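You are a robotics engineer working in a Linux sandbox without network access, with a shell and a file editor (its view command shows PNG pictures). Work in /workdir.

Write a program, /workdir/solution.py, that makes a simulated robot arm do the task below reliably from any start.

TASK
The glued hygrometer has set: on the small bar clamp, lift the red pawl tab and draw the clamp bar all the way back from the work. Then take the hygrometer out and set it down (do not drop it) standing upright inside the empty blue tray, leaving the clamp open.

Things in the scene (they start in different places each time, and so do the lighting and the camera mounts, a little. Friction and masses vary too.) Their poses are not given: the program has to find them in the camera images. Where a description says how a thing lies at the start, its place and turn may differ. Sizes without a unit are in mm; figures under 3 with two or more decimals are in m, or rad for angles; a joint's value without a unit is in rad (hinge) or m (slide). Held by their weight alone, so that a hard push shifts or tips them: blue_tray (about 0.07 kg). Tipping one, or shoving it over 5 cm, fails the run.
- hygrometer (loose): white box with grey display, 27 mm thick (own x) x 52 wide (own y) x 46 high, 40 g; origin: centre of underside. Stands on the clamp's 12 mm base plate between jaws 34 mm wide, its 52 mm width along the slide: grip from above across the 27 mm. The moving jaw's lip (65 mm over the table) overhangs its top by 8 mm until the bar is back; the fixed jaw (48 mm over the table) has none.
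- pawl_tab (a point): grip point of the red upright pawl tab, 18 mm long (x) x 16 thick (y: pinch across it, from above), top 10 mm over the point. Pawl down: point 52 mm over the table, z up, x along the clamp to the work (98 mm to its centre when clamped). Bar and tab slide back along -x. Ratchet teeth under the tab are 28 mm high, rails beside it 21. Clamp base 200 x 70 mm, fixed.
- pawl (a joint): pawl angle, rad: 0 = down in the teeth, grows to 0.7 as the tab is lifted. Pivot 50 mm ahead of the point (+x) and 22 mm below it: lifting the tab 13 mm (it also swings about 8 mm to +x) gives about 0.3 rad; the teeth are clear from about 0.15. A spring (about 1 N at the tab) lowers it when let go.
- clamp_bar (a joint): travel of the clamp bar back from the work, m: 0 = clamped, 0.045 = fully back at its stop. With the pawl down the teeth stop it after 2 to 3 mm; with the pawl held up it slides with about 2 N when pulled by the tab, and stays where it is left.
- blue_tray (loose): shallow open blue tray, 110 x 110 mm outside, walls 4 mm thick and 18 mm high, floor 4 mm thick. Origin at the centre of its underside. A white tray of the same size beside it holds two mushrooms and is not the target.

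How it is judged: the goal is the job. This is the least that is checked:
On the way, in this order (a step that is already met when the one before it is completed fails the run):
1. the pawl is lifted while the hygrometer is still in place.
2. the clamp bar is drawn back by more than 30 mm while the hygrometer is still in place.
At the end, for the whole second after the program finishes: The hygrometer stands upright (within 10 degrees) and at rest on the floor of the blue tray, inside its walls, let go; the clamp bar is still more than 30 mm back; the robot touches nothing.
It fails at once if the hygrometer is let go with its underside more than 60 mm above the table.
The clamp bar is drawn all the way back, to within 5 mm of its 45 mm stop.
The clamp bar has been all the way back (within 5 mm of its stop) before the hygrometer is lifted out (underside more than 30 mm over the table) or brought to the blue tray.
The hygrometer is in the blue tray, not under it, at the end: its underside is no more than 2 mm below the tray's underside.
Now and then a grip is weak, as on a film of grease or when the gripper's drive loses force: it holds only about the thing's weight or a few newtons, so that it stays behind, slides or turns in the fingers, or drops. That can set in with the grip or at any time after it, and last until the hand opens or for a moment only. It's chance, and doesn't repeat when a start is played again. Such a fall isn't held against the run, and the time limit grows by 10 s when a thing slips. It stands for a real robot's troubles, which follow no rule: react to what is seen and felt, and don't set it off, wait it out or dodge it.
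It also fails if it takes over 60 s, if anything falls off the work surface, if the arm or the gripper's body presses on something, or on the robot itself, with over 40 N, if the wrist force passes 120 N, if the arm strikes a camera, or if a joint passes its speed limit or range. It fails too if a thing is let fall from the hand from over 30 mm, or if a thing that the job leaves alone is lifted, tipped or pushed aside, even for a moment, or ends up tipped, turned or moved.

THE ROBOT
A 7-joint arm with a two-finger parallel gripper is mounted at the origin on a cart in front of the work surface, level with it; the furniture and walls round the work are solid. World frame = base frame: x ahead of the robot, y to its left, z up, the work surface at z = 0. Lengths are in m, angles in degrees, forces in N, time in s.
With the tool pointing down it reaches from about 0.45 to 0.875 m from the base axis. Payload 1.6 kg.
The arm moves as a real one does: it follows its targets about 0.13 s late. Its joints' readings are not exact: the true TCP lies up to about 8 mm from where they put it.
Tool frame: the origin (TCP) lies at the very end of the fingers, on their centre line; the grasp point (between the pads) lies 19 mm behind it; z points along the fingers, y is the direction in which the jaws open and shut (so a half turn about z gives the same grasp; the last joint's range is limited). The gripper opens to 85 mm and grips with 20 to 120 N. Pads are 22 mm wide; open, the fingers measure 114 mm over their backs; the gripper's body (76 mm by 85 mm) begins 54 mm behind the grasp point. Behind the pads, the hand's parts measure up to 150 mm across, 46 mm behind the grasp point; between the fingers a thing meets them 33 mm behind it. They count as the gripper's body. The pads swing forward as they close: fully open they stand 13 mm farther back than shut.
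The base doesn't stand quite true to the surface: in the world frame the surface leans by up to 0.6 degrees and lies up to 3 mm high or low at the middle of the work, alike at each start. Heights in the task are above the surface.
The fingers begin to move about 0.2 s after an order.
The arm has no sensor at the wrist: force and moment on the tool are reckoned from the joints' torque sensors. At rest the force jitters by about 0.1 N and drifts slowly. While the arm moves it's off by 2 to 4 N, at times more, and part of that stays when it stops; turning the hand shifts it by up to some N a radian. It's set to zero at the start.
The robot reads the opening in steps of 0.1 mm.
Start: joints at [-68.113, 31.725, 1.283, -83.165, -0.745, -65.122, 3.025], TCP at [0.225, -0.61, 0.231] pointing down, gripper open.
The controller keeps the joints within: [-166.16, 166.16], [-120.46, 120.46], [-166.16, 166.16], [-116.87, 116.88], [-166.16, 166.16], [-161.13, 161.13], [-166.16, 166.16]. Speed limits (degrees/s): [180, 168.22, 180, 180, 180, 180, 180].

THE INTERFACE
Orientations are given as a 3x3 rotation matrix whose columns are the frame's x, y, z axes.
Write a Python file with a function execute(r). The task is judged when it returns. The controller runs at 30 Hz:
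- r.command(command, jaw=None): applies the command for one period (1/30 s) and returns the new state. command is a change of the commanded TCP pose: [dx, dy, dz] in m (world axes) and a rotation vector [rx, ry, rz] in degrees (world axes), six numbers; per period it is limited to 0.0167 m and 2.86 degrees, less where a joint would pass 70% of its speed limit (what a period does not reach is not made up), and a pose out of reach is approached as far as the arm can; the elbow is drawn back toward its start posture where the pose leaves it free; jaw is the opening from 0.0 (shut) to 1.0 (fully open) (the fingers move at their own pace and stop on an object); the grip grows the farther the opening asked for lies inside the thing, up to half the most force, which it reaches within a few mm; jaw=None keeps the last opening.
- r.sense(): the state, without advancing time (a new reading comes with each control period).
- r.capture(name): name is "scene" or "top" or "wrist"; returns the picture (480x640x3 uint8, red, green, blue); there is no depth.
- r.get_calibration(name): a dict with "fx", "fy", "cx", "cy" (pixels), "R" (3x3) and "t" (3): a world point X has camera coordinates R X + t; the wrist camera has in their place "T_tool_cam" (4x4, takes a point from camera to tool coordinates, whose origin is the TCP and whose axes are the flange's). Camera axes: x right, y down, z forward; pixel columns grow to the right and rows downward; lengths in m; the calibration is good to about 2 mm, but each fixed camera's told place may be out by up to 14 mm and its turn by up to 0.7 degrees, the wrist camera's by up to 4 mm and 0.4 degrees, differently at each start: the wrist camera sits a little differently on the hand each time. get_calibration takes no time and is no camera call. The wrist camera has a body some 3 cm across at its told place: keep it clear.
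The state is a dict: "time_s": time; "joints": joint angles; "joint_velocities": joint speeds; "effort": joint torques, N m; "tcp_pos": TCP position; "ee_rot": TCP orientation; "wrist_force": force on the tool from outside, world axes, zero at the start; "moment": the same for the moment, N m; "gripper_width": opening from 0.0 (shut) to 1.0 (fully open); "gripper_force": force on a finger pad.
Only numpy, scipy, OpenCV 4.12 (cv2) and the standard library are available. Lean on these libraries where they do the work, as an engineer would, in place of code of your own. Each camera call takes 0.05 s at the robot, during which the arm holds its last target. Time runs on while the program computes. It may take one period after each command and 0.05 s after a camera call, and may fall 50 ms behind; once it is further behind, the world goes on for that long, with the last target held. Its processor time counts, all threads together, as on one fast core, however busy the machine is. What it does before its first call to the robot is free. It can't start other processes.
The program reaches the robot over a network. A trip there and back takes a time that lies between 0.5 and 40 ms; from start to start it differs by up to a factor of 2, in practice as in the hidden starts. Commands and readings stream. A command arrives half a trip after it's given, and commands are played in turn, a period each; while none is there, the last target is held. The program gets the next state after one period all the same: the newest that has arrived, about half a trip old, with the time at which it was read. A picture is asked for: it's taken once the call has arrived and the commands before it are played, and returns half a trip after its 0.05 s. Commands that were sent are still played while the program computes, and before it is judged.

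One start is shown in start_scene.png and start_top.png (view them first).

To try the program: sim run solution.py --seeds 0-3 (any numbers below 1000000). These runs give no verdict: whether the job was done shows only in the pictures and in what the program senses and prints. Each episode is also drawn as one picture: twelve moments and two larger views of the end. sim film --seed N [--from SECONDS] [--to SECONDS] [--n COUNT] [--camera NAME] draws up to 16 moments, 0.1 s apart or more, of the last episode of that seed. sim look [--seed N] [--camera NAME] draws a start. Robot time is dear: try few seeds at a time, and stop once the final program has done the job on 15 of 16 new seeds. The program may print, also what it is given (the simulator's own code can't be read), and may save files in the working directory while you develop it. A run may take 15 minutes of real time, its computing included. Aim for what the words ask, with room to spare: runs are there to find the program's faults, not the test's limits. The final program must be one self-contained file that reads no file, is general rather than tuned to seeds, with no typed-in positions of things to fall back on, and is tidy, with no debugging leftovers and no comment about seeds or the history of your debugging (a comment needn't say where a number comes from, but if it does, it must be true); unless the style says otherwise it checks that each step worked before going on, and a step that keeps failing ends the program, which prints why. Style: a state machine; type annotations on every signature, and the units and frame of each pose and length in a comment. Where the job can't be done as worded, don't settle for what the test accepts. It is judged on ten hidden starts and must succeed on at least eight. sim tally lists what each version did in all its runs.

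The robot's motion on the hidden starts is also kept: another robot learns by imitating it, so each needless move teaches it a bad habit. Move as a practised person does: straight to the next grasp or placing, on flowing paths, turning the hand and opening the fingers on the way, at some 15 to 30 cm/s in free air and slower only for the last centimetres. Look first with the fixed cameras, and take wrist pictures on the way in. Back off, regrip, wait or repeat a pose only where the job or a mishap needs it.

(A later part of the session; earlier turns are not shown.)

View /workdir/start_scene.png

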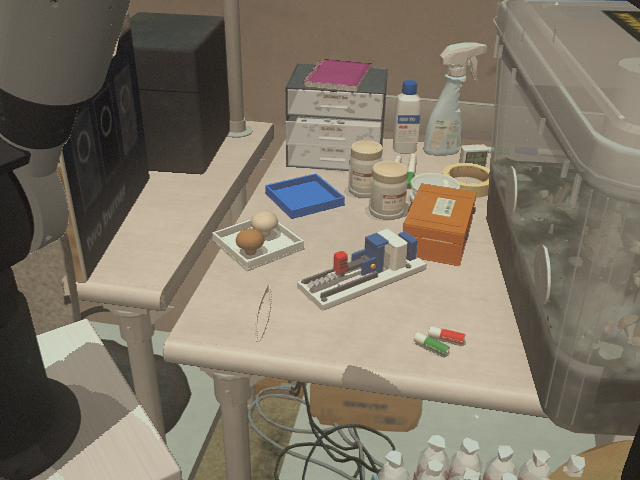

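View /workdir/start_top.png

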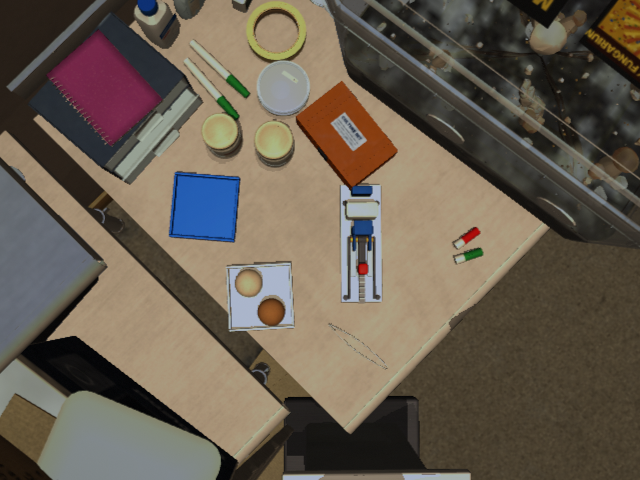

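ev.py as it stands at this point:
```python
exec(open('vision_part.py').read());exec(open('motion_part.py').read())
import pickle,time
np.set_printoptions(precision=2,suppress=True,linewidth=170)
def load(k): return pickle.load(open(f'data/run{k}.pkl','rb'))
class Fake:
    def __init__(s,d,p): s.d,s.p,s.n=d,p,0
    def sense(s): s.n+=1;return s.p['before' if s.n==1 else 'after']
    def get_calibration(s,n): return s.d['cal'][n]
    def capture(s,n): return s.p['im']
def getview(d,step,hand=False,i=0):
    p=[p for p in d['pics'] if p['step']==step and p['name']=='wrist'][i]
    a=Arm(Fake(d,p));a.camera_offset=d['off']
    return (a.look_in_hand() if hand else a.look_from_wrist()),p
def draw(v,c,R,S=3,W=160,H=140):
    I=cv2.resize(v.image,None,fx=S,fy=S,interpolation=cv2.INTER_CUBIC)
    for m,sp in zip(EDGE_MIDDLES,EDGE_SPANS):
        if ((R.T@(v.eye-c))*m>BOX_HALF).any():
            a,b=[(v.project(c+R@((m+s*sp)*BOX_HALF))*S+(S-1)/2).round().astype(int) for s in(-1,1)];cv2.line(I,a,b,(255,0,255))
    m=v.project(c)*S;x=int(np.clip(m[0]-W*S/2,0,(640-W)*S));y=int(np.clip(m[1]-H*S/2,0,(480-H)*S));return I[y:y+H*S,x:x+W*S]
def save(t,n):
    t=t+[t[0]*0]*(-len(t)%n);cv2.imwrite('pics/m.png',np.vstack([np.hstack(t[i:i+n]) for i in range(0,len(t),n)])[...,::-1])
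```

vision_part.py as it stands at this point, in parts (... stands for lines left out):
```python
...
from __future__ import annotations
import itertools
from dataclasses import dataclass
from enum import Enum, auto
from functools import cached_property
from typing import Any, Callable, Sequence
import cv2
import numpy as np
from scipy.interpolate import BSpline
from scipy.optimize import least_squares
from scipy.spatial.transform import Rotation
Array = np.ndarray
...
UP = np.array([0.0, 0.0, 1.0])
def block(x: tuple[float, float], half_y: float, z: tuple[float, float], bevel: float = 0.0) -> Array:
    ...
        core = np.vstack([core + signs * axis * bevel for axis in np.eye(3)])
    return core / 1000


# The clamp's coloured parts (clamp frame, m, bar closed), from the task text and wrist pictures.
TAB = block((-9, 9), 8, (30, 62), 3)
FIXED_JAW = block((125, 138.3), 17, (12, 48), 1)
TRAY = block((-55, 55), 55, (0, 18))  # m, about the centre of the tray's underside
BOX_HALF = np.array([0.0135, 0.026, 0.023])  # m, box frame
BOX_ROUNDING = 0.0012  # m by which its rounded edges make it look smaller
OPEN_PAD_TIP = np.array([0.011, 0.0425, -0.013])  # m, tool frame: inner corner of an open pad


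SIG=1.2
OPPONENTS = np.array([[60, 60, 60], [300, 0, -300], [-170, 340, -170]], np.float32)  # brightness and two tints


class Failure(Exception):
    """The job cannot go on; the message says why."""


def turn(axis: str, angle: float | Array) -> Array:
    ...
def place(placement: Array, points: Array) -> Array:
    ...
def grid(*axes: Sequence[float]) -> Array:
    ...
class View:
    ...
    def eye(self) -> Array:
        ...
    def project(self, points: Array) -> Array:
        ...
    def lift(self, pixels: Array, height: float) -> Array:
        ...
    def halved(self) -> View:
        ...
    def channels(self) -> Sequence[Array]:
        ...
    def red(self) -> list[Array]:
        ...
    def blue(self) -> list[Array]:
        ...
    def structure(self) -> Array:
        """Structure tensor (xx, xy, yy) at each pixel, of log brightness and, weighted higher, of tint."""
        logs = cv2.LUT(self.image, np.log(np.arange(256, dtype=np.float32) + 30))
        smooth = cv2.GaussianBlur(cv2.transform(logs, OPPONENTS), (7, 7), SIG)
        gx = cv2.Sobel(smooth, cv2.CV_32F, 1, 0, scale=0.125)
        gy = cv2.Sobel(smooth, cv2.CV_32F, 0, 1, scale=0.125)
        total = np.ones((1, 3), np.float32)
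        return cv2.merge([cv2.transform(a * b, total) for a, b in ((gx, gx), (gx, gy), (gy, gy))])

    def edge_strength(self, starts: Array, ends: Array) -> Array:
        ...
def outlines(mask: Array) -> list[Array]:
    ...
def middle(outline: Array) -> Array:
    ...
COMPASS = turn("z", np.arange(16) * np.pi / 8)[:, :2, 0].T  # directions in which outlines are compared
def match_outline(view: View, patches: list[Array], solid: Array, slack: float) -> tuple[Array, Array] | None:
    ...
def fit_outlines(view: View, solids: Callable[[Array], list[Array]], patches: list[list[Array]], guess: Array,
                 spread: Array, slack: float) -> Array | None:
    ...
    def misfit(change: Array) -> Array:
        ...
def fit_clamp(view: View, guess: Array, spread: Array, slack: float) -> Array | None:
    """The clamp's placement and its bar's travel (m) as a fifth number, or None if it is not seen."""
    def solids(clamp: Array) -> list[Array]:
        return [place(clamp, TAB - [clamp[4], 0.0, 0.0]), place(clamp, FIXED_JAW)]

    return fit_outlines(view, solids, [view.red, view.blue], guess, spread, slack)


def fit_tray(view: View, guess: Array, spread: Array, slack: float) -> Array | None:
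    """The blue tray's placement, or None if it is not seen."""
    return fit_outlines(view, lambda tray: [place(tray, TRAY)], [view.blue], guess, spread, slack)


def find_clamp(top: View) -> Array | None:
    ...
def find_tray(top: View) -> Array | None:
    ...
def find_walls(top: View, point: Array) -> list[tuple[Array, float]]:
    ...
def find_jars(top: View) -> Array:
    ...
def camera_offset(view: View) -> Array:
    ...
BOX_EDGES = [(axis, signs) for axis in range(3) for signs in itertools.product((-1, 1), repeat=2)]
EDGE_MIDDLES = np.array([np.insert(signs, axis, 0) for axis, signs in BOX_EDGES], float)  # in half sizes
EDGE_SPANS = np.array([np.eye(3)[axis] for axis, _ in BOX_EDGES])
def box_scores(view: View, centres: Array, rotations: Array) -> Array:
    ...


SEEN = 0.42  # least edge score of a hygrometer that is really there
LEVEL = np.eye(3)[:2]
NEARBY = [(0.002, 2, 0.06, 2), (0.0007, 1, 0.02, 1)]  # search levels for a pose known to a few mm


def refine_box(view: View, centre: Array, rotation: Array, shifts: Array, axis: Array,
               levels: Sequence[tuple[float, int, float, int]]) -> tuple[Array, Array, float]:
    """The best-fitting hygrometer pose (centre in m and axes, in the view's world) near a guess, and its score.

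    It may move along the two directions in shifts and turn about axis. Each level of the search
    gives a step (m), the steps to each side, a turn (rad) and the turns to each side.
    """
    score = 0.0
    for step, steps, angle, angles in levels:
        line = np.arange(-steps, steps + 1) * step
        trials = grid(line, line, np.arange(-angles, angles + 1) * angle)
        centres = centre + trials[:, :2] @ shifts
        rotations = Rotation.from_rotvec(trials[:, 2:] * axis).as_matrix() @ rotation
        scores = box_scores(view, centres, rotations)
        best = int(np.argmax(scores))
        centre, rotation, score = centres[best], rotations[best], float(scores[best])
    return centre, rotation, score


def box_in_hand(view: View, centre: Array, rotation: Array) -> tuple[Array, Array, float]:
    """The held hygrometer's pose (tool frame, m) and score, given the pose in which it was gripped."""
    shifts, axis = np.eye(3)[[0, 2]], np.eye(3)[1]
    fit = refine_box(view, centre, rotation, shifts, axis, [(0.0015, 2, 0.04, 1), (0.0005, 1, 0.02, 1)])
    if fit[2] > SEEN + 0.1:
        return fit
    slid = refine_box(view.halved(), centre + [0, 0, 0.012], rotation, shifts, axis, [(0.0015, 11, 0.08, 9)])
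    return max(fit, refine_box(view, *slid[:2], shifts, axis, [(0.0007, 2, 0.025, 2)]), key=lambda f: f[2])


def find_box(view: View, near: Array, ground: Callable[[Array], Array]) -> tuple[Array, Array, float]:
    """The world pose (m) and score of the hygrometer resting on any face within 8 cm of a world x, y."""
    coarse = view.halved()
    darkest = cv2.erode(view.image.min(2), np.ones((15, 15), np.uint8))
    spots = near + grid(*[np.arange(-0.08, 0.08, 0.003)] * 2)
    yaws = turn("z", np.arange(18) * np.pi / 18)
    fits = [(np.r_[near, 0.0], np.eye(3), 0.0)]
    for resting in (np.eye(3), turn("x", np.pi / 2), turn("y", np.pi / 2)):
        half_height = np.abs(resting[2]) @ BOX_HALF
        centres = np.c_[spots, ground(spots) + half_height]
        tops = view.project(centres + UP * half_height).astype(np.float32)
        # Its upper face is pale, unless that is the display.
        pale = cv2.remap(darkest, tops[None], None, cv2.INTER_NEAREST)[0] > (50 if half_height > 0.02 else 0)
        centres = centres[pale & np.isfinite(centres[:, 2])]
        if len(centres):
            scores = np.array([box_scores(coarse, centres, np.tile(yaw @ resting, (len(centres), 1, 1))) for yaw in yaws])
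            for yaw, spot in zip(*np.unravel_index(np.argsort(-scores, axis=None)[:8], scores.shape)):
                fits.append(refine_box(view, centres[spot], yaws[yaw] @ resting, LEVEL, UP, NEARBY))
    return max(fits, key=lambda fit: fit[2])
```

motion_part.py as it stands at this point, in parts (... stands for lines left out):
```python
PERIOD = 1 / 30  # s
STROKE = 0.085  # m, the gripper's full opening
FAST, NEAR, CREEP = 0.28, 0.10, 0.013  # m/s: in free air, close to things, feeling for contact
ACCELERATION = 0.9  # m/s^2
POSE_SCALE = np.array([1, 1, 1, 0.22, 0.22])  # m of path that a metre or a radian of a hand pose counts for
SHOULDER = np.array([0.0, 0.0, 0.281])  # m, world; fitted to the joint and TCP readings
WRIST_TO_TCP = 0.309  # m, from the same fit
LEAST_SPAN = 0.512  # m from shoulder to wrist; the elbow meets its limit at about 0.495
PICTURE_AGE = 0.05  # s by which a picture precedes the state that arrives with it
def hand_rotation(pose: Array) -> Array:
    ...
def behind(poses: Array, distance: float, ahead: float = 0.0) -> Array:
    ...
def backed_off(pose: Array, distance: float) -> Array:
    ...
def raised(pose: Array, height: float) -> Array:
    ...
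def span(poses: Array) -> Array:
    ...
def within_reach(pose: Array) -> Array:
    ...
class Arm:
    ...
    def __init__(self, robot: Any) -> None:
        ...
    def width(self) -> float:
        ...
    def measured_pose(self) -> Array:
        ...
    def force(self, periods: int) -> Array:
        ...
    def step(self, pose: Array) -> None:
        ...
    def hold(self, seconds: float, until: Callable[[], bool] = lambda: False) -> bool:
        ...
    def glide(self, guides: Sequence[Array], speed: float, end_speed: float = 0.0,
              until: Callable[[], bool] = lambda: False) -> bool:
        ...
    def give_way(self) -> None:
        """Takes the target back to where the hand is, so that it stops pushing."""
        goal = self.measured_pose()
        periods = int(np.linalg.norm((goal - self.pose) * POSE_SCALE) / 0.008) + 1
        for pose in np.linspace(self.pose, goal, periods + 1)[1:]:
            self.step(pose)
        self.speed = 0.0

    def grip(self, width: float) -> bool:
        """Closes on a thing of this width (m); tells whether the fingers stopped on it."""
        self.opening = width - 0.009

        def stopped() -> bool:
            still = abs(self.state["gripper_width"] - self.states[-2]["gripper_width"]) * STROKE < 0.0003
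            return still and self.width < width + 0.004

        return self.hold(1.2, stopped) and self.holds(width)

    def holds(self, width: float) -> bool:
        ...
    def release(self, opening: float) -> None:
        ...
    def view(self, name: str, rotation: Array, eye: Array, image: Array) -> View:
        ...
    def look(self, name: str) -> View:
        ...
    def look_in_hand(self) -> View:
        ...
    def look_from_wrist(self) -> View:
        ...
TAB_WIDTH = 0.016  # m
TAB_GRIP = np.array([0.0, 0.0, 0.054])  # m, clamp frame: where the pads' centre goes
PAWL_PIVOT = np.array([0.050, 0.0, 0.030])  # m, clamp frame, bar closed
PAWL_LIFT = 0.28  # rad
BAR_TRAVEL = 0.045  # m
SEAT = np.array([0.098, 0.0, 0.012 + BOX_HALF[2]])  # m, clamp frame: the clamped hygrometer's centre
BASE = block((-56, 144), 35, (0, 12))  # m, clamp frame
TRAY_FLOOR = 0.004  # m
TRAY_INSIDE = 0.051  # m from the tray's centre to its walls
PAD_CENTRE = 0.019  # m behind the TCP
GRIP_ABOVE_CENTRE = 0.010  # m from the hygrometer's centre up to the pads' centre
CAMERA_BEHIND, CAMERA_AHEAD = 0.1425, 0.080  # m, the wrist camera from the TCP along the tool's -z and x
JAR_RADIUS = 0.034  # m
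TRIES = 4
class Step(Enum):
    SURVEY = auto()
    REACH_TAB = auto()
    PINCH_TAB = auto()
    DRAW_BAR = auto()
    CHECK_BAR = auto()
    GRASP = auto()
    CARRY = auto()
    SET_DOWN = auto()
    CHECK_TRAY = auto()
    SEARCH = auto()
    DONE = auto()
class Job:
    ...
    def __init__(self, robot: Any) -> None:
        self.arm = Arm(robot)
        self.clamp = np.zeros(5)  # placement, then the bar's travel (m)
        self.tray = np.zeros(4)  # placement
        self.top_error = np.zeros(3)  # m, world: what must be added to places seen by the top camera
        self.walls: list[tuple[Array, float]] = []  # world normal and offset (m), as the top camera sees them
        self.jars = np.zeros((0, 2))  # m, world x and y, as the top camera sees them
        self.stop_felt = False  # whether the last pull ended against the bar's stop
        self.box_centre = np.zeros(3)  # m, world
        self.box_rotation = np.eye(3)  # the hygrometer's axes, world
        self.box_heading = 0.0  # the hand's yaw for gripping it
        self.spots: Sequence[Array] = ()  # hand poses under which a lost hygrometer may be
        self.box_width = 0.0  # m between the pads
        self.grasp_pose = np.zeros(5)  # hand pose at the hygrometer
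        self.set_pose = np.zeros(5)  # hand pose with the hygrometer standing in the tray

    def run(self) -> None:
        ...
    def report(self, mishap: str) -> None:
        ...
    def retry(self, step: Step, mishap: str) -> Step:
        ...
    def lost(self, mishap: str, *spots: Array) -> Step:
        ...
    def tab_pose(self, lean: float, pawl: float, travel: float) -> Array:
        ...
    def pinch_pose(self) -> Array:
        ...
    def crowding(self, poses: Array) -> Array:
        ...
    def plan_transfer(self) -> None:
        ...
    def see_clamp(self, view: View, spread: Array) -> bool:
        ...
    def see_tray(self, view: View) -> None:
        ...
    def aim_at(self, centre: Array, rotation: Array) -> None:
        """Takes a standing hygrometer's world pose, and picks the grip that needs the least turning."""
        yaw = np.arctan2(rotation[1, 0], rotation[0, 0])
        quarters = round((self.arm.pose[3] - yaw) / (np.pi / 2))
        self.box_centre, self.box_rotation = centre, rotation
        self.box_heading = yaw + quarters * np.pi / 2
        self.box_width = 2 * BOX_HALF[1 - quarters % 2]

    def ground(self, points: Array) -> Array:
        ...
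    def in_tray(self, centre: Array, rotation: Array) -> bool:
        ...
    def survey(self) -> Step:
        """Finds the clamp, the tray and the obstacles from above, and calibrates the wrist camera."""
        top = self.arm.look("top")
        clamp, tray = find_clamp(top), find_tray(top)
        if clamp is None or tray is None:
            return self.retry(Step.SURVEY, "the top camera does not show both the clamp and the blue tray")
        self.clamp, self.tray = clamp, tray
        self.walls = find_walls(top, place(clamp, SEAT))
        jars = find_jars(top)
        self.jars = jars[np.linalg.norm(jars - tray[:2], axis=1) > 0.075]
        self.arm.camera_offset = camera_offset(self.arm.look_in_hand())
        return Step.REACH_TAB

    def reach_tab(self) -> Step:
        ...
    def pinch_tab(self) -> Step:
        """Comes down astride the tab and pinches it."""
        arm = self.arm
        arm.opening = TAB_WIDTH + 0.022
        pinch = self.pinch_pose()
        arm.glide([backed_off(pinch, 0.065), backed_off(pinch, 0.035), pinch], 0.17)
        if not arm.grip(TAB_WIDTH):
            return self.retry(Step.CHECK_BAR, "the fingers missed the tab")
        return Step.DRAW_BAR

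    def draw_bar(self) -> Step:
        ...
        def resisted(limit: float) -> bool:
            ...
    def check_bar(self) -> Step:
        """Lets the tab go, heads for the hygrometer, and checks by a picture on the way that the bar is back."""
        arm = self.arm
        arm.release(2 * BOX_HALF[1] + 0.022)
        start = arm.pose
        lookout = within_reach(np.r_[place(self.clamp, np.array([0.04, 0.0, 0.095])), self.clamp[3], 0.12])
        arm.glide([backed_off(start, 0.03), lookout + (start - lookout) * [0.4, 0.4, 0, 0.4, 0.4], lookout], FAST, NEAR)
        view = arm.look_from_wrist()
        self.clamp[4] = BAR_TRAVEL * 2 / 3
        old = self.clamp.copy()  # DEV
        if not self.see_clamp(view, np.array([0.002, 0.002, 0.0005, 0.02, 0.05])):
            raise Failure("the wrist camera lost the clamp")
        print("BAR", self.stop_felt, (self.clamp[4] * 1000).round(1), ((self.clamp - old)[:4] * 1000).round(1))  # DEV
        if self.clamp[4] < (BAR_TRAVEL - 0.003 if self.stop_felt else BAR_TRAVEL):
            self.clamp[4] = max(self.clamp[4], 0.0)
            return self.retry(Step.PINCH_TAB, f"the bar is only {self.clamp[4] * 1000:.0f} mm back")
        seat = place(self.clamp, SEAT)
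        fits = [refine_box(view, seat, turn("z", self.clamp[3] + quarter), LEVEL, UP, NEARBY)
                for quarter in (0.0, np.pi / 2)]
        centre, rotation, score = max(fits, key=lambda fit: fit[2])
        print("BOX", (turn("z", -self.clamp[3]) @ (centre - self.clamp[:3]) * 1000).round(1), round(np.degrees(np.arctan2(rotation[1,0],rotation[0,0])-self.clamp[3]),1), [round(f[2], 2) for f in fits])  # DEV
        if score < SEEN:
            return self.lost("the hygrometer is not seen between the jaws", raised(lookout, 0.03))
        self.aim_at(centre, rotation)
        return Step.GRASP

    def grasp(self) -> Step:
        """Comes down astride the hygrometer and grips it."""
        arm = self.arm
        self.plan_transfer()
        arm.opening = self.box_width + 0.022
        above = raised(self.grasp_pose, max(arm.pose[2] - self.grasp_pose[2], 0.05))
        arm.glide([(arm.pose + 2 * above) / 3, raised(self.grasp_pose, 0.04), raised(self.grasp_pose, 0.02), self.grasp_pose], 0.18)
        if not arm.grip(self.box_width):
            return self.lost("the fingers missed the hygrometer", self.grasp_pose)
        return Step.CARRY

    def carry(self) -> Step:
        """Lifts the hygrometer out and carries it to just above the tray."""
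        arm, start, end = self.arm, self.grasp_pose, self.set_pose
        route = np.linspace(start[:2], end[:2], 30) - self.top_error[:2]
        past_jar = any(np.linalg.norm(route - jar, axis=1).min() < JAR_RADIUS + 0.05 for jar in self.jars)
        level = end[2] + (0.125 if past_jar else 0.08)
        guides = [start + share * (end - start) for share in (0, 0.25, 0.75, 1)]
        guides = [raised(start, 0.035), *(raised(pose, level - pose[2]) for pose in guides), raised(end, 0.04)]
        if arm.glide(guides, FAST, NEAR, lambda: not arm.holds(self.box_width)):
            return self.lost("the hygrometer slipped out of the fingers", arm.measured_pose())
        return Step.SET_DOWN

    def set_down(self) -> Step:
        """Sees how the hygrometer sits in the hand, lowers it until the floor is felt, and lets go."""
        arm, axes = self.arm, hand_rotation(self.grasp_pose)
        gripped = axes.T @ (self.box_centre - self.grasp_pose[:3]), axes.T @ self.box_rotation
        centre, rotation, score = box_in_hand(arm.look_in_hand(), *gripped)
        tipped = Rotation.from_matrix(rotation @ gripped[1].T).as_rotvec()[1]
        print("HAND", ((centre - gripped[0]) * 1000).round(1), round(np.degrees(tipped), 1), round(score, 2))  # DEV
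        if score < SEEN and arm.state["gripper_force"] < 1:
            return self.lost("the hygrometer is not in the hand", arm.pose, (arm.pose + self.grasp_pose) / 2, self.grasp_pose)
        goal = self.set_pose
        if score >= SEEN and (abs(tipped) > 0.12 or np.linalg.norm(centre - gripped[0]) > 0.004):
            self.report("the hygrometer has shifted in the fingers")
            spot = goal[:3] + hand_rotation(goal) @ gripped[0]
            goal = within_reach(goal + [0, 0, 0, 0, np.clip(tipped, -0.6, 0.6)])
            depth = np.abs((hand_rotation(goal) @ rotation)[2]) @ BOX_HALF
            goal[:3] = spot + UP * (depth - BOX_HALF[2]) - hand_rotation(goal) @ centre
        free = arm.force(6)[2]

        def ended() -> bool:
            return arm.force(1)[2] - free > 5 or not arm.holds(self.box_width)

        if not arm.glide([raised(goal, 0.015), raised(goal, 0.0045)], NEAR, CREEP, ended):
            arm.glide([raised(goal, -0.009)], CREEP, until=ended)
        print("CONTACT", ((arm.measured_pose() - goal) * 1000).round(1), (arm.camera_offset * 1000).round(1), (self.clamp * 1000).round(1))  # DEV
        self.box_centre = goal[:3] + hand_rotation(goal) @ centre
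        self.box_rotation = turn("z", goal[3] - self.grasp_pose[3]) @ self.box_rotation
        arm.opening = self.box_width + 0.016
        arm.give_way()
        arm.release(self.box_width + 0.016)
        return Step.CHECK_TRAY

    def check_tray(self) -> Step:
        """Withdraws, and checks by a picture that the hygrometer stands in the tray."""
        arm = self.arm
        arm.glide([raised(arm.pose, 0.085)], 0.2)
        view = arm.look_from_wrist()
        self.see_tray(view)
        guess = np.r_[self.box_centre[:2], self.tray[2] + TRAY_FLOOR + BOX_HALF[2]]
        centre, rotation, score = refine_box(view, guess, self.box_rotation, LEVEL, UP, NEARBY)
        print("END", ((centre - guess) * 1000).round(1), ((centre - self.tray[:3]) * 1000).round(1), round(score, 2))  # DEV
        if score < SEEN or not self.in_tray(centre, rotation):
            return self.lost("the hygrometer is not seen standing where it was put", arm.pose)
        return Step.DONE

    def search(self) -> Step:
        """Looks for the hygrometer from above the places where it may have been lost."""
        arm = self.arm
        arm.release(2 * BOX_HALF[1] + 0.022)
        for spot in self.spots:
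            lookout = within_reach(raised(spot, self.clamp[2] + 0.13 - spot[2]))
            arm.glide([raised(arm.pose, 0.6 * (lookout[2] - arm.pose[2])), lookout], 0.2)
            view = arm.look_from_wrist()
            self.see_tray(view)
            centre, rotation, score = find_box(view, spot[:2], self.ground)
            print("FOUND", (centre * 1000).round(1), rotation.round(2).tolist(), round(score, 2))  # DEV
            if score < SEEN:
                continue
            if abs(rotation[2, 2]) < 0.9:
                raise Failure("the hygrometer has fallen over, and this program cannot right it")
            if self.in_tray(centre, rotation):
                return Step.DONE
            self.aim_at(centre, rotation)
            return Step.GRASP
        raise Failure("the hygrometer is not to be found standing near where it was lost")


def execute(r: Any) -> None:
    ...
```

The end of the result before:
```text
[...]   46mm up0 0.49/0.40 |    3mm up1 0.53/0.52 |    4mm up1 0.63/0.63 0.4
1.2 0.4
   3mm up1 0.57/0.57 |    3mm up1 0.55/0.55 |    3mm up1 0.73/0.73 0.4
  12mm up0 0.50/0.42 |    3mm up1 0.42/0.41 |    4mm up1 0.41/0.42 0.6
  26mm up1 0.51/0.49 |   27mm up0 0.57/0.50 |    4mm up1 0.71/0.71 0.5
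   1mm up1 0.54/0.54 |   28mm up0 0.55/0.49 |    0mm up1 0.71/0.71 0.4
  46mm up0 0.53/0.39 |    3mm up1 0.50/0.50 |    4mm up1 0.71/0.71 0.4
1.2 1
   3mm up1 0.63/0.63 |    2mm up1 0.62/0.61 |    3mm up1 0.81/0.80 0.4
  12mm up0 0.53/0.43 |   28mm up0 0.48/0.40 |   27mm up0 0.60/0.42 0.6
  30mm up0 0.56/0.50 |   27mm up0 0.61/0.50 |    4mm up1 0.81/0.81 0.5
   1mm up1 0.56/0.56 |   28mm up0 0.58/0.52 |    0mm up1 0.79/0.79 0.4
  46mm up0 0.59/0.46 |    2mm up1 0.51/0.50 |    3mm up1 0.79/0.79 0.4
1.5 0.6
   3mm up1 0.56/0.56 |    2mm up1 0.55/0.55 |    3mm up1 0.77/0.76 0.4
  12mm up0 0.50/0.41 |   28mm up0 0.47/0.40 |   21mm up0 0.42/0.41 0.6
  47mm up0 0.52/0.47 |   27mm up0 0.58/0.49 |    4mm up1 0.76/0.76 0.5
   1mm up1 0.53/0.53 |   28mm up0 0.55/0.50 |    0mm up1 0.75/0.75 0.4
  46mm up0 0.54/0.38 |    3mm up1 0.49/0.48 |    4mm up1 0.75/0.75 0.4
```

```bash
cd /workdir; python3 - <<'E'
s=open('vision_part.py').read()
def rep(a,b):
    global s
    assert s.count(a)==1,a
    s=s.replace(a,b)
def between(a,b,new):
    global s
    i=s.index(a);j=s.index(b,i);s=s[:i]+new+s[j:]
rep("SIG=1.2\n","");rep("(7, 7), SIG","(7, 7), 1.1");rep("[300, 0, -300], [-170, 340, -170]","[120, 0, -120], [-70, 140, -70]")
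rep("of log brightness and, weighted higher, of tint","of log brightness and tint")
open('vision_part.py','w').write(s)
s=open('motion_part.py').read()
between("    def grip(self","    def holds",'''    def grip(self, least: float, most: float) -> bool:
        """Closes on a thing of a width between these (m); tells whether the fingers stopped on one."""
        self.opening = least - 0.009

        def stopped() -> bool:
            still = abs(self.state["gripper_width"] - self.states[-2]["gripper_width"]) * STROKE < 0.0003
            return still and self.width < most + 0.004

        return self.hold(1.2, stopped) and self.holds(least)

''')
rep("arm.grip(TAB_WIDTH)","arm.grip(TAB_WIDTH, TAB_WIDTH)")
rep("(BAR_TRAVEL - 0.003 if self.stop_felt else BAR_TRAVEL)","(BAR_TRAVEL - 0.001 if self.stop_felt else BAR_TRAVEL + 0.0015)")
rep('''        if score < SEEN:
            return self.lost("the hygrometer is not seen between the jaws", raised(lookout, 0.03))
''','')
between("    def grasp(self","    def carry",'''    def grasp(self) -> Step:
        """Comes down astride the hygrometer and grips it."""
        arm = self.arm
        self.plan_transfer()
        goal = self.grasp_pose
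        above = raised(goal, max(arm.pose[2] - goal[2], 0.05))
        free = arm.force(6)[2]
        if arm.glide([(arm.pose + 2 * above) / 3, raised(goal, 0.04), raised(goal, 0.02), goal], 0.18,
                     until=lambda: arm.force(1)[2] - free > 12):
            arm.give_way()
            return self.lost("the hand met something on its way down", goal)
        if not arm.grip(2 * BOX_HALF[0], 2 * BOX_HALF[1]):
            return self.lost("the fingers missed the hygrometer", goal)
        self.box_width = arm.width
        across_width = arm.width > BOX_HALF[0] + BOX_HALF[1]
        self.box_rotation = turn("z", goal[3] + (0.0 if across_width else np.pi / 2))  # squared by the pads
        return Step.CARRY

''')
rep('''        quarters = round((self.arm.pose[3] - yaw) / (np.pi / 2))
        self.box_centre, self.box_rotation = centre, rotation
        self.box_heading = yaw + quarters * np.pi / 2
        self.box_width = 2 * BOX_HALF[1 - quarters % 2]
''','''        self.box_centre, self.box_rotation = centre, rotation
        self.box_heading = yaw + round((self.arm.pose[3] - yaw) / (np.pi / 2)) * np.pi / 2
''')
rep("np.linalg.norm(centre - gripped[0]) > 0.004","np.linalg.norm(centre - gripped[0]) > 0.005")
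open('motion_part.py','w').write(s)
E
cat vision_part.py motion_part.py wrap_part.py > dev.py; sim run dev.py --seeds 200-207 | grep -v drawn
```

```text
seed 200: ran (12.82 s)
  peaks (forces smoothed over 0.04 s; joint_speed as a share of its limit): {'wrist_N': 26.29, 'joint_speed': 0.17}
  printed:
    BAR True 51.3 [ 1.2 -1.1 -0.3 -1.1]
    BOX [98.9  2.2 35. ] 0.0 [0.44, 0.16]
    HAND [-1.   0.  -3.5] 0.0 0.72
    CONTACT [ 0.5 -0.4  1.8 -1.  -0.8] [1.  1.2 0.8] [ 493.5   17.2   -6.1 -187.3   51.3]
    END [-2.7  0.   0. ] [-5.  -1.7 27. ] 0.69
    run 7 [('survey', 0.0), ('reach_tab', 0.0), ('pinch_tab', 3.08), ('draw_bar', 4.31), ('check_bar', 6.08), ('grasp', 6.97), ('carry', 8.2), ('set_down', 9.7), ('check_tray', 10.82)] maxj4 115.1 lean [-11.   5.] [-11.   5.]
seed 201: ran (12.97 s)
  peaks (forces smoothed over 0.04 s; joint_speed as a share of its limit): {'wrist_N': 14.11, 'joint_speed': 0.17}
  printed:
    BAR True 48.6 [-0.7  0.1 -0.1  1.6]
    BOX [98.1  2.  35. ] 0.0 [0.5, 0.35]
    HAND [ 2.   0.  -0.5] 0.0 0.69
    CONTACT [ 0.3  0.3  2.2 -0.  -0.8] [1.8 1.  0.8] [500.8  -7.1  -3.4  52.8  48.6]
    END [-1.3  0.   0. ] [-2.6 -1.2 27. ] 0.73
    run 6 [('survey', 0.0), ('reach_tab', 0.0), ('pinch_tab', 3.15), ('draw_bar', 4.38), ('check_bar', 6.11), ('grasp', 7.01), ('carry', 8.23), ('set_down', 9.87), ('check_tray', 10.97)] maxj4 114.8 lean [3. 0.] [3. 0.]
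seed 202: ran (12.69 s)
  peaks (forces smoothed over 0.04 s; joint_speed as a share of its limit): {'wrist_N': 24.01, 'joint_speed': 0.17}
  printed:
    BAR True 48.7 [-0.2 -0.  -0.1  0.6]
    BOX [98.7  2.  35. ] 0.0 [0.58, 0.25]
    HAND [ 1.5  0.  -1.5] 0.0 0.69
    CONTACT [ 0.4 -0.1  1.9 -0.3 -0.9] [4.5 2.  0.8] [477.1 -40.9  -3.7  23.   48.7]
    END [-1.3 -0.7  0. ] [-3.3 -1.4 27. ] 0.7
    run 5 [('survey', 0.0), ('reach_tab', 0.0), ('pinch_tab', 2.98), ('draw_bar', 4.21), ('check_bar', 5.91), ('grasp', 6.84), ('carry', 8.03), ('set_down', 9.57), ('check_tray', 10.69)] maxj4 114.9 lean [1. 5.] [1. 5.]
seed 203: ran (12.92 s)
  peaks (forces smoothed over 0.04 s; joint_speed as a share of its limit): {'wrist_N': 18.25, 'joint_speed': 0.17}
  printed:
    BAR True 50.1 [ 0.5 -0.5 -0.6 -0.4]
    BOX [98.4 -2.  35. ] 0.0 [0.44, 0.26]
    HAND [ 0.5  0.  -3.5] 0.0 0.65
    CONTACT [ 0.4 -0.1  1.8 -0.4 -1. ] [ 3.  -0.2 -2. ] [ 469.9   58.2   -4.6 -189.6   50.1]
    END [-2.7  0.   0. ] [-4.9  1.3 27. ] 0.65
    run 8 [('survey', 0.0), ('reach_tab', 0.0), ('pinch_tab', 3.28), ('draw_bar', 4.51), ('check_bar', 6.28), ('grasp', 7.21), ('carry', 8.43), ('set_down', 9.8), ('check_tray', 10.93)] maxj4 114.9 lean [-11.   0.] [-11.   0.]
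seed 204: ran (12.59 s)
  peaks (forces smoothed over 0.04 s; joint_speed as a share of its limit): {'wrist_N': 20.57, 'joint_speed': 0.16}
  printed:
    BAR True 49.9 [-0.  -0.2  0.2 -0.7]
    BOX [99.  -1.9 35. ] -1.1 [0.53, 0.29]
    HAND [ 1.5  0.  -2. ] 1.1 0.66
    CONTACT [ 0.5  0.2  1.5  0.3 -1.2] [2.3 1.2 0.8] [ 488.3   31.8   -4.6 -160.2   49.9]
    END [-2.   0.7  0. ] [-2.7 -0.6 27. ] 0.71
    run 9 [('survey', 0.0), ('reach_tab', 0.0), ('pinch_tab', 3.14), ('draw_bar', 4.38), ('check_bar', 6.08), ('grasp', 6.97), ('carry', 8.2), ('set_down', 9.43), ('check_tray', 10.59)] maxj4 114.8 lean [-10.   0.] [-10.   0.]
seed 205: ran (12.55 s)
  peaks (forces smoothed over 0.04 s; joint_speed as a share of its limit): {'wrist_N': 21.15, 'joint_speed': 0.16}
  printed:
    BAR True 49.7 [ 0.3 -0.  -0.4 -1.1]
    BOX [99.4 -3.  35. ] 1.1 [0.45, 0.18]
    HAND [ 0.   0.  -2.5] 0.0 0.71
    CONTACT [ 0.5 -0.   1.5  0.1 -1.1] [-1.5  2.3  3.3] [ 490.    17.    -4.9 -451.5   49.7]
    END [-2.   0.7  0. ] [-3.3  0.8 27. ] 0.69
    run 10 [('survey', 0.0), ('reach_tab', 0.0), ('pinch_tab', 3.04), ('draw_bar', 4.27), ('check_bar', 5.97), ('grasp', 6.87), ('carry', 8.09), ('set_down', 9.39), ('check_tray', 10.55)] maxj4 114.7 lean [-25.   0.] [-25.   0.]
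seed 206: ran (12.78 s)
  peaks (forces smoothed over 0.04 s; joint_speed as a share of its limit): {'wrist_N': 20.58, 'joint_speed': 0.2}
  printed:
    BAR True 51.9 [ 1.6 -0.7 -1.6  1.5]
    BOX [98.5 -2.8 35. ] 0.0 [0.44, 0.21]
    HAND [ 0.5  0.  -3.5] 1.1 0.61
    CONTACT [ 0.4  0.1  1.6 -0.1 -1.1] [0.  0.5 0.2] [454.1 -15.4  -6.3  85.7  51.9]
    END [-2.   1.3  0. ] [-5.9  0.3 27. ] 0.67
    run 12 [('survey', 0.0), ('reach_tab', 0.0), ('pinch_tab', 3.08), ('draw_bar', 4.3), ('check_bar', 6.07), ('grasp', 7.03), ('carry', 8.29), ('set_down', 9.62), ('check_tray', 10.79)] maxj4 115.3 lean [5. 0.] [-4.  0.]
seed 207: ran (12.73 s)
  peaks (forces smoothed over 0.04 s; joint_speed as a share of its limit): {'wrist_N': 17.68, 'joint_speed': 0.17}
  printed:
    BAR True 47.9 [-0.5 -0.4 -0.2  1.2]
    BOX [99.7  1.7 35. ] 0.0 [0.58, 0.25]
    HAND [ 0.5  0.  -0.5] 0.0 0.73
    CONTACT [ 0.5 -0.1  1.9 -0.4 -1. ] [-2.   2.5  2.3] [ 466.9   41.3   -3.3 -207.    47.9]
    END [-1.3  0.   0. ] [-5.2  1.4 27. ] 0.72
    run 11 [('survey', 0.0), ('reach_tab', 0.0), ('pinch_tab', 3.12), ('draw_bar', 4.31), ('check_bar', 6.01), ('grasp', 6.97), ('carry', 8.2), ('set_down', 9.6), ('check_tray', 10.73)] maxj4 114.7 lean [-12.   0.] [-12.   0.]
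8 run
```

```bash
cd /workdir; cat > t7.py <<'E'
exec(open('ev.py').read())
t=[]
for k in range(2,13):
    d=load(k);c=d['job']['clamp'].copy();row=[]
    v1,p1=getview(d,'reach_tab');v2,p2=getview(d,'check_bar');v3,p3=getview(d,'check_tray')
    S=np.array([.02,.02,.02,.05,1e-5])
    a=fit_clamp(v1,np.r_[c[:4],0],S,90);b=fit_clamp(v2,np.r_[c[:4],.045],S,90)
    tr=fit_tray(v3,d['job']['tray'],np.array([.02,.02,.02,.05]),30)
    F=np.array([l[0]['wrist_force'] for l in d['log'] if l[3]=='set_down']);G=np.array([l[0]['wrist_force'] for l in d['log'] if l[3]=='draw_bar'])
    print(k,'z1,z2,ztray',np.array([a[2],b[2],tr[2]])*1e3,'dxy',(b-a)[:2]*1e3,'off',d['off']*1e3,'dt',round(p1['after']['time_s']-p1['before']['time_s'],3),'Fset',F[:,2].max().round(),'Fdraw',np.abs(G-G[0]).max(0).round())
    if k<8:
      for v,f in((v1,a),(v2,b)):
        I=cv2.resize(v.image,None,fx=3,fy=3,interpolation=cv2.INTER_CUBIC)
        for P in(TAB-[f[4],0,0],FIXED_JAW,block((56,80),15,(64.9,65))-[f[4],0,0]):
            cv2.polylines(I,[cv2.convexHull((v.project(place(f,P))*3+1.5).astype('i4'))],True,(0,255,0))
        t.append(I[:1200,800:1120])
save(t[:6],6)
E
python3 t7.py
```

View /workdir/pics/m.png

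```text
2 z1,z2,ztray [-3.63  0.27 -2.96] dxy [-0.57 -0.36] off [3.25 3.   2.5 ] dt 0.058 Fset 17.0 Fdraw [8. 5. 6.]
3 z1,z2,ztray [-3.73 -0.29 -1.78] dxy [ 0.61 -0.12] off [ 4.5  -0.25  1.75] dt 0.058 Fset 31.0 Fdraw [9. 3. 8.]
4 z1,z2,ztray [-3.9  -1.48 -4.54] dxy [0.41 0.05] off [-2.  0.  2.] dt 0.058 Fset 20.0 Fdraw [9. 5. 8.]
5 z1,z2,ztray [-3.66 -0.51 -2.51] dxy [-0.34 -0.05] off [4.5  2.   0.75] dt 0.058 Fset 28.0 Fdraw [ 8.  5. 11.]
6 z1,z2,ztray [-3.35 -0.42 -2.71] dxy [-0.95  0.05] off [1.75 1.   0.75] dt 0.058 Fset 17.0 Fdraw [9. 3. 5.]
7 z1,z2,ztray [-5.84 -0.9  -3.73] dxy [ 0.55 -1.01] off [1.   1.25 0.75] dt 0.058 Fset 30.0 Fdraw [9. 3. 8.]
8 z1,z2,ztray [-3.99 -0.44 -3.93] dxy [ 0.13 -0.45] off [ 3.   -0.25 -2.  ] dt 0.058 Fset 19.0 Fdraw [9. 2. 6.]
9 z1,z2,ztray [-4.91 -0.34 -3.02] dxy [-0.25 -0.2 ] off [2.25 1.25 0.75] dt 0.067 Fset 23.0 Fdraw [ 8.  4. 11.]
10 z1,z2,ztray [-4.55 -1.13 -2.88] dxy [-0.11  0.07] off [-1.5   2.25  3.25] dt 0.058 Fset 24.0 Fdraw [9. 6. 6.]
11 z1,z2,ztray [-3.19 -0.95 -4.4 ] dxy [-0.69 -0.44] off [-2.    2.5   2.25] dt 0.058 Fset 18.0 Fdraw [8. 4. 7.]
12 z1,z2,ztray [-4.8  -0.83 -4.09] dxy [ 0.95 -0.8 ] off [0.   0.5  0.25] dt 0.058 Fset 21.0 Fdraw [9. 5. 9.]
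```

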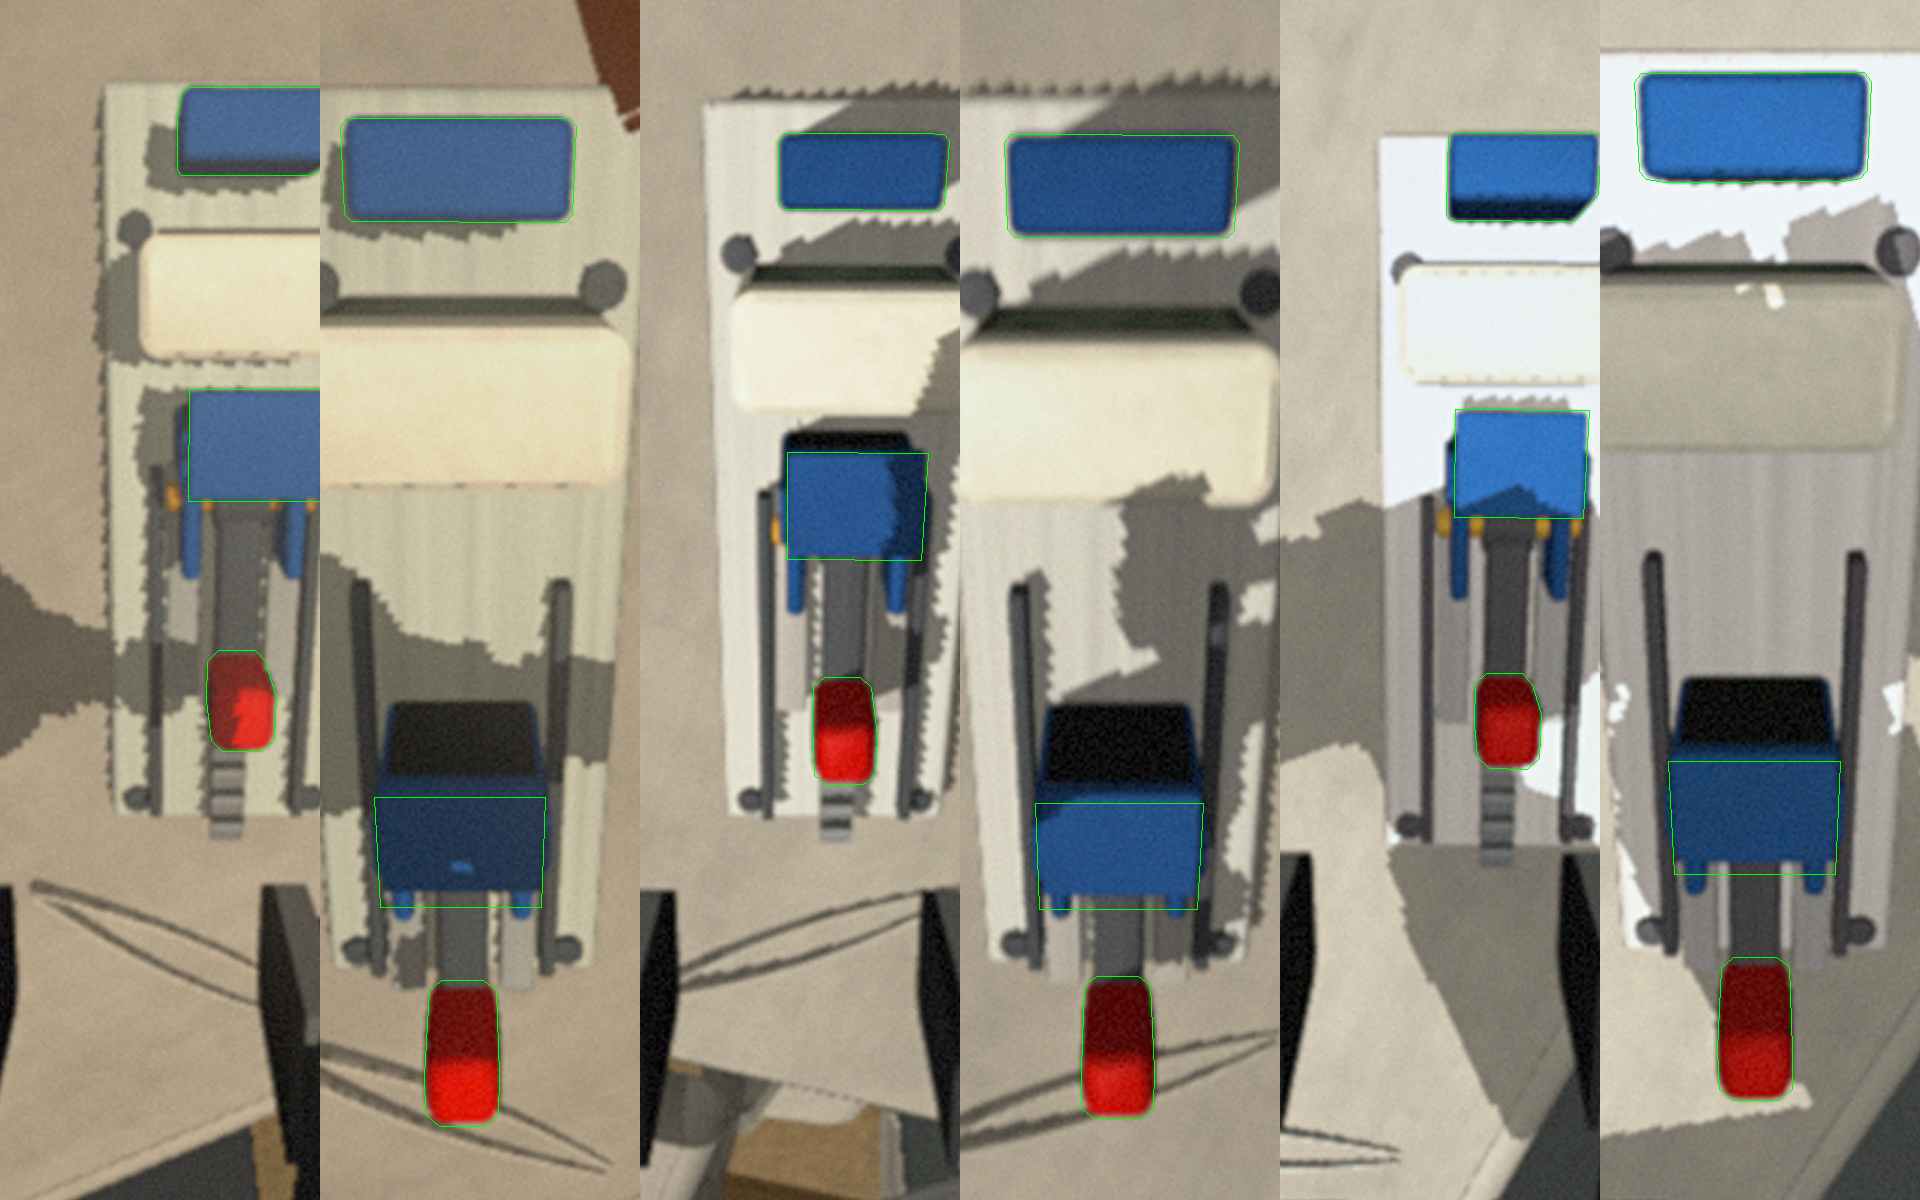

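```bash
cd /workdir; python3 - <<'E'
s=open('vision_part.py').read()
def rep(a,b):
    global s
    assert s.count(a)==1,a
    s=s.replace(a,b)
def between(a,b,new):
    global s
    i=s.index(a);j=s.index(b,i) if b else len(s);s=s[:i]+new+s[j:]
rep("TRAY = block","LIP_EDGES = np.array([[0.056, 0.012, 0.065], [0.080, 0.012, 0.061]])  # ends of the moving jaw's two cross edges\nTRAY = block")
rep("def fit_tray",'''def bar_travel(view: View, clamp: Array) -> float:
    """The bar's travel (m) by the moving jaw's edges; the tab gives it only roughly, as it may sit on a tooth."""
    travels = clamp[4] + np.arange(-0.009, 0.004, 0.00025)
    ends = LIP_EDGES - travels[:, None, None] * [1, 0, 0]
    strength = view.edge_strength(place(clamp, ends * [1, -1, 1]), place(clamp, ends))
    return float(travels[np.argmax(strength.sum(1))])


def aligned(view: View, start: View, clamp: Array, tray: Array) -> View:
    """A fixed camera's view, with the camera moved so that its start picture agrees with the clamp and tray."""
    def moved(change: Array, points: Array) -> Array:
        return (points - start.eye) @ Rotation.from_rotvec(change[3:]).as_matrix().T + start.eye + change[:3]

    parts = [place(clamp, TAB), place(tray, TRAY)]
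    change = fit_outlines(start, lambda c: [moved(c, part) for part in parts], [start.red, start.blue],
                          np.zeros(6), np.full(6, 0.01), 25.0)
    if change is None:
        return view
    rot = view.rot @ Rotation.from_rotvec(change[3:]).as_matrix()
    return View(view.image, view.focal, view.centre, rot, view.rot @ change[:3] - rot @ view.eye)


def fit_tray''')
rep("def refine_box(view: View,","def refine_box(views: Sequence[View],")
rep("scores = box_scores(view, centres, rotations)","scores = np.mean([box_scores(view, centres, rotations) for view in views], axis=0)")
rep("fit = refine_box(view, c","fit = refine_box([view], c");rep("refine_box(view.halved(),","refine_box([view.halved()],");rep("refine_box(view, *slid","refine_box([view], *slid")
between("def find_box",None,'''def find_box(wrist: View, scene: View, near: Array, ground: Callable[[Array], Array]) -> tuple[Array, Array, float]:
    """The world pose (m) and score of the hygrometer resting on any face within 8 cm of a world x, y."""
    coarse = [wrist.halved(), scene]
    darkest = cv2.erode(wrist.image.min(2), np.ones((15, 15), np.uint8))
    spots = near + grid(*[np.arange(-0.08, 0.08, 0.003)] * 2)
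    yaws = turn("z", np.arange(18) * np.pi / 18)
    fits = [(np.r_[near, 0.0], np.eye(3), 0.0)]
    for resting in (np.eye(3), turn("x", np.pi / 2), turn("y", np.pi / 2)):
        half_height = np.abs(resting[2]) @ BOX_HALF
        centres = np.c_[spots, ground(spots) + half_height]
        centres = centres[np.isfinite(centres[:, 2])]
        if half_height > BOX_HALF[0] + 0.001:  # the upper face is not the display, so it is pale
            tops = wrist.project(centres + UP * half_height).astype(np.float32)
            centres = centres[cv2.remap(darkest, tops[None], None, cv2.INTER_NEAREST)[0] > 50]
        if len(centres):
            scores = np.array([sum(box_scores(view, centres, np.tile(yaw @ resting, (len(centres), 1, 1)))
                                   for view in coarse) for yaw in yaws])
            for yaw, spot in zip(*np.unravel_index(np.argsort(-scores, axis=None)[:8], scores.shape)):
                fits.append(refine_box([wrist, scene], centres[spot], yaws[yaw] @ resting, LEVEL, UP, NEARBY))
    return max(fits, key=lambda fit: fit[2])
''')
open('vision_part.py','w').write(s)
s=open('motion_part.py').read()
rep("refine_box(view, seat","refine_box([view], seat");rep("refine_box(view, guess","refine_box([view], guess")
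rep("        old = self.clamp.copy()  # DEV\n","")
between('        print("BAR"',"            return self.retry(Step.PINCH_TAB",'''        self.clamp[4] = max(bar_travel(view, self.clamp), 0.0)
        print("BAR", self.stop_felt, (self.clamp[4] * 1000).round(1))  # DEV
        if self.clamp[4] < BAR_TRAVEL - (0.004 if self.stop_felt else 0.0025):
''')
rep("raised(goal, 0.0045)","raised(goal, 0.007)");rep("raised(goal, 0.015), ","raised(goal, 0.018), ")
rep('''        self.arm.camera_offset = camera_offset(self.arm.look_in_hand())
''','''        self.start_scene = self.arm.look("scene")
        self.arm.camera_offset = camera_offset(self.arm.look_in_hand())
''')
rep('''        self.stop_felt = False ''','''        self.start_scene: View | None = None
        self.stop_felt = False ''')
rep('''            centre, rotation, score = find_box(view, spot[:2], self.ground)
''','''            scene = aligned(arm.look("scene"), self.start_scene, self.clamp, self.tray)
            centre, rotation, score = find_box(view, scene, spot[:2], self.ground)
''')
open('motion_part.py','w').write(s)
E
cat > t8.py <<'E'
exec(open('ev.py').read())
for k in range(1,13):
    d=load(k);v,p=getview(d,'check_bar');c=d['job']['clamp'];print(k,round(c[4]*1e3,1),round(bar_travel(v,c)*1e3,1),end=' | ')
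    v,p=getview(d,'reach_tab');c=fit_clamp(v,np.r_[c[:4],0],np.array([.02,.02,.006,.05,1e-4]),90);print(round(bar_travel(v,c)*1e3,1), [round(min(l[0]['gripper_force'] for l in d['log'] if l[3]==s)) for s in('draw_bar','carry') if k>1])
E
python3 t8.py
cat > hook_part.py <<'E'


def _hook(job,w):
    # staged mishaps: the tab is let go mid-pull, the box is left behind, the box ends up beside the route
    arm=job.arm;n={'draw':0,'carry':0};step=arm.step;st={'k':0}
    draw,carry=job.draw_bar,job.carry
    def d():
        n['draw']+=1
        if n['draw']==1 and TABSLIP:
            st['k']=0
            def s(p):
                st['k']+=1
                if st['k']==TABSLIP: arm.opening=.024
                step(p)
            arm.step=s;h=arm.holds;arm.holds=lambda x:h(x) and arm.width<.02
            out=draw();arm.step=step;arm.holds=h;return out
        return draw()
    def c():
        n['carry']+=1
        if n['carry']==1:
            arm.release(.062);h=arm.holds;z=arm.pose[2];arm.holds=lambda x:arm.state['tcp_pos'][2]<z+.03
            out=carry();arm.holds=h;return out
        if n['carry']==2:
            p=job.set_pose;g=job.grasp_pose;side=turn('z',job.clamp[3])[:2,1]
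            p[:2]=g[:2]+side*.078-turn('z',job.clamp[3])[:2,0]*.01;p[2]-=.004;p[3]=g[3]+.5
            job.check_tray0=job.check_tray
            def ct():
                job.check_tray=job.check_tray0;return job.lost('staged',arm.pose+[.01,.02,0,0,0])
            job.check_tray=ct
        return carry()
    job.draw_bar,job.carry=d,c
TABSLIP=24
E
cat vision_part.py motion_part.py wrap_part.py hook_part.py > dev.py; sim run dev.py --seeds 0; sim run dev.py --seeds 2
```

```text
1 48.8 44.3 | -1.2 []
2 49.9 44.9 | -0.2 [63, 64]
3 49.4 44.7 | -0.5 [62, 62]
4 48.0 44.2 | -0.2 [63, 64]
5 48.7 44.0 | -0.8 [62, 64]
6 48.6 43.8 | 0.0 [63, 64]
7 51.3 44.8 | 0.3 [62, 64]
8 50.1 45.6 | -0.2 [63, 64]
9 49.9 44.9 | -0.2 [61, 63]
10 49.7 44.7 | 0.0 [62, 64]
11 47.9 43.9 | -0.0 [63, 64]
12 51.9 46.2 | -1.2 [63, 63]
seed 0: ran (15.18 s, 1.25 s of it while the program computed)
  peaks (forces smoothed over 0.04 s; joint_speed as a share of its limit): {'wrist_N': 21.32, 'joint_speed': 0.26}
  printed:
    BAR False 2.9
    6.2 s: the bar is only 3 mm back
    BAR True 45.1
    BOX [99.1  2.6 35. ] 0.0 [0.39, 0.2]
    11.8 s: the hygrometer slipped out of the fingers
    FOUND [551.  -33.3  30.6] [[-0.92, -0.39, 0.0], [0.39, -0.92, 0.0], [0.0, 0.0, 1.0]] 0.36
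    Stopped: the hygrometer is not to be found standing near where it was lost
    run 13 [('survey', 0.0), ('reach_tab', 0.0), ('pinch_tab', 3.03), ('draw_bar', 4.27), ('check_bar', 5.37), ('pinch_tab', 6.17), ('draw_bar', 7.29), ('check_bar', 8.99), ('grasp', 9.96), ('carry', 11.42), ('search', 11.82)] maxj4 114.5 lean [-23.   5.] [-23.   5.]
seed 0 drawn, picture: /workdir/pics/film_23_0.png
1 run
seed 2: ran (25.6 s, 2.48 s of it while the program computed)
  peaks (forces smoothed over 0.04 s; joint_speed as a share of its limit): {'wrist_N': 23.76, 'joint_speed': 0.29}
  printed:
    BAR False 3.1
    6.2 s: the bar is only 3 mm back
    BAR True 45.1
    BOX [98.6 -1.2 35. ] -0.0 [0.5, 0.22]
    11.8 s: the hygrometer slipped out of the fingers
    FOUND [531.8 -49.7  30.8] [[-0.89, -0.45, 0.0], [0.45, -0.89, 0.0], [0.0, 0.0, 1.0]] 0.45
    HAND [ 1.5  0.  -1. ] 1.1 0.65
    CONTACT [-0.2 -0.1  0.8  0.2  0.2] [ 4.5 -0.2  1.8] [ 446.7   -4.8   -4.2 -465.8   45.1]
    17.6 s: staged
    FOUND [557.6  26.1  18.8] [[1.0, -0.02, 0.0], [0.02, 1.0, 0.0], [0.0, 0.0, 1.0]] 0.44
    HAND [ 1.5  0.  -1. ] 0.0 0.73
    CONTACT [ 0.4 -0.1  4.6 -0.6 -1. ] [ 4.5 -0.2  1.8] [ 446.7   -4.8   -4.2 -465.8   45.1]
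    END [-1.3 -0.7  0. ] [-3.5  1.6 27. ] 0.7
    run 14 [('survey', 0.0), ('reach_tab', 0.0), ('pinch_tab', 3.0), ('draw_bar', 4.22), ('check_bar', 5.33), ('pinch_tab', 6.16), ('draw_bar', 7.32), ('check_bar', 8.95), ('grasp', 9.95), ('carry', 11.45), ('search', 11.85), ('grasp', 12.55), ('carry', 15.07), ('set_down', 16.24), ('search', 17.57), ('grasp', 18.43), ('carry', 21.15), ('set_down', 22.55), ('check_tray', 23.61)] maxj4 114.4 lean [1. 2.] [1. 2.]
seed 2 drawn, picture: /workdir/pics/film_24_2.png
1 run
```

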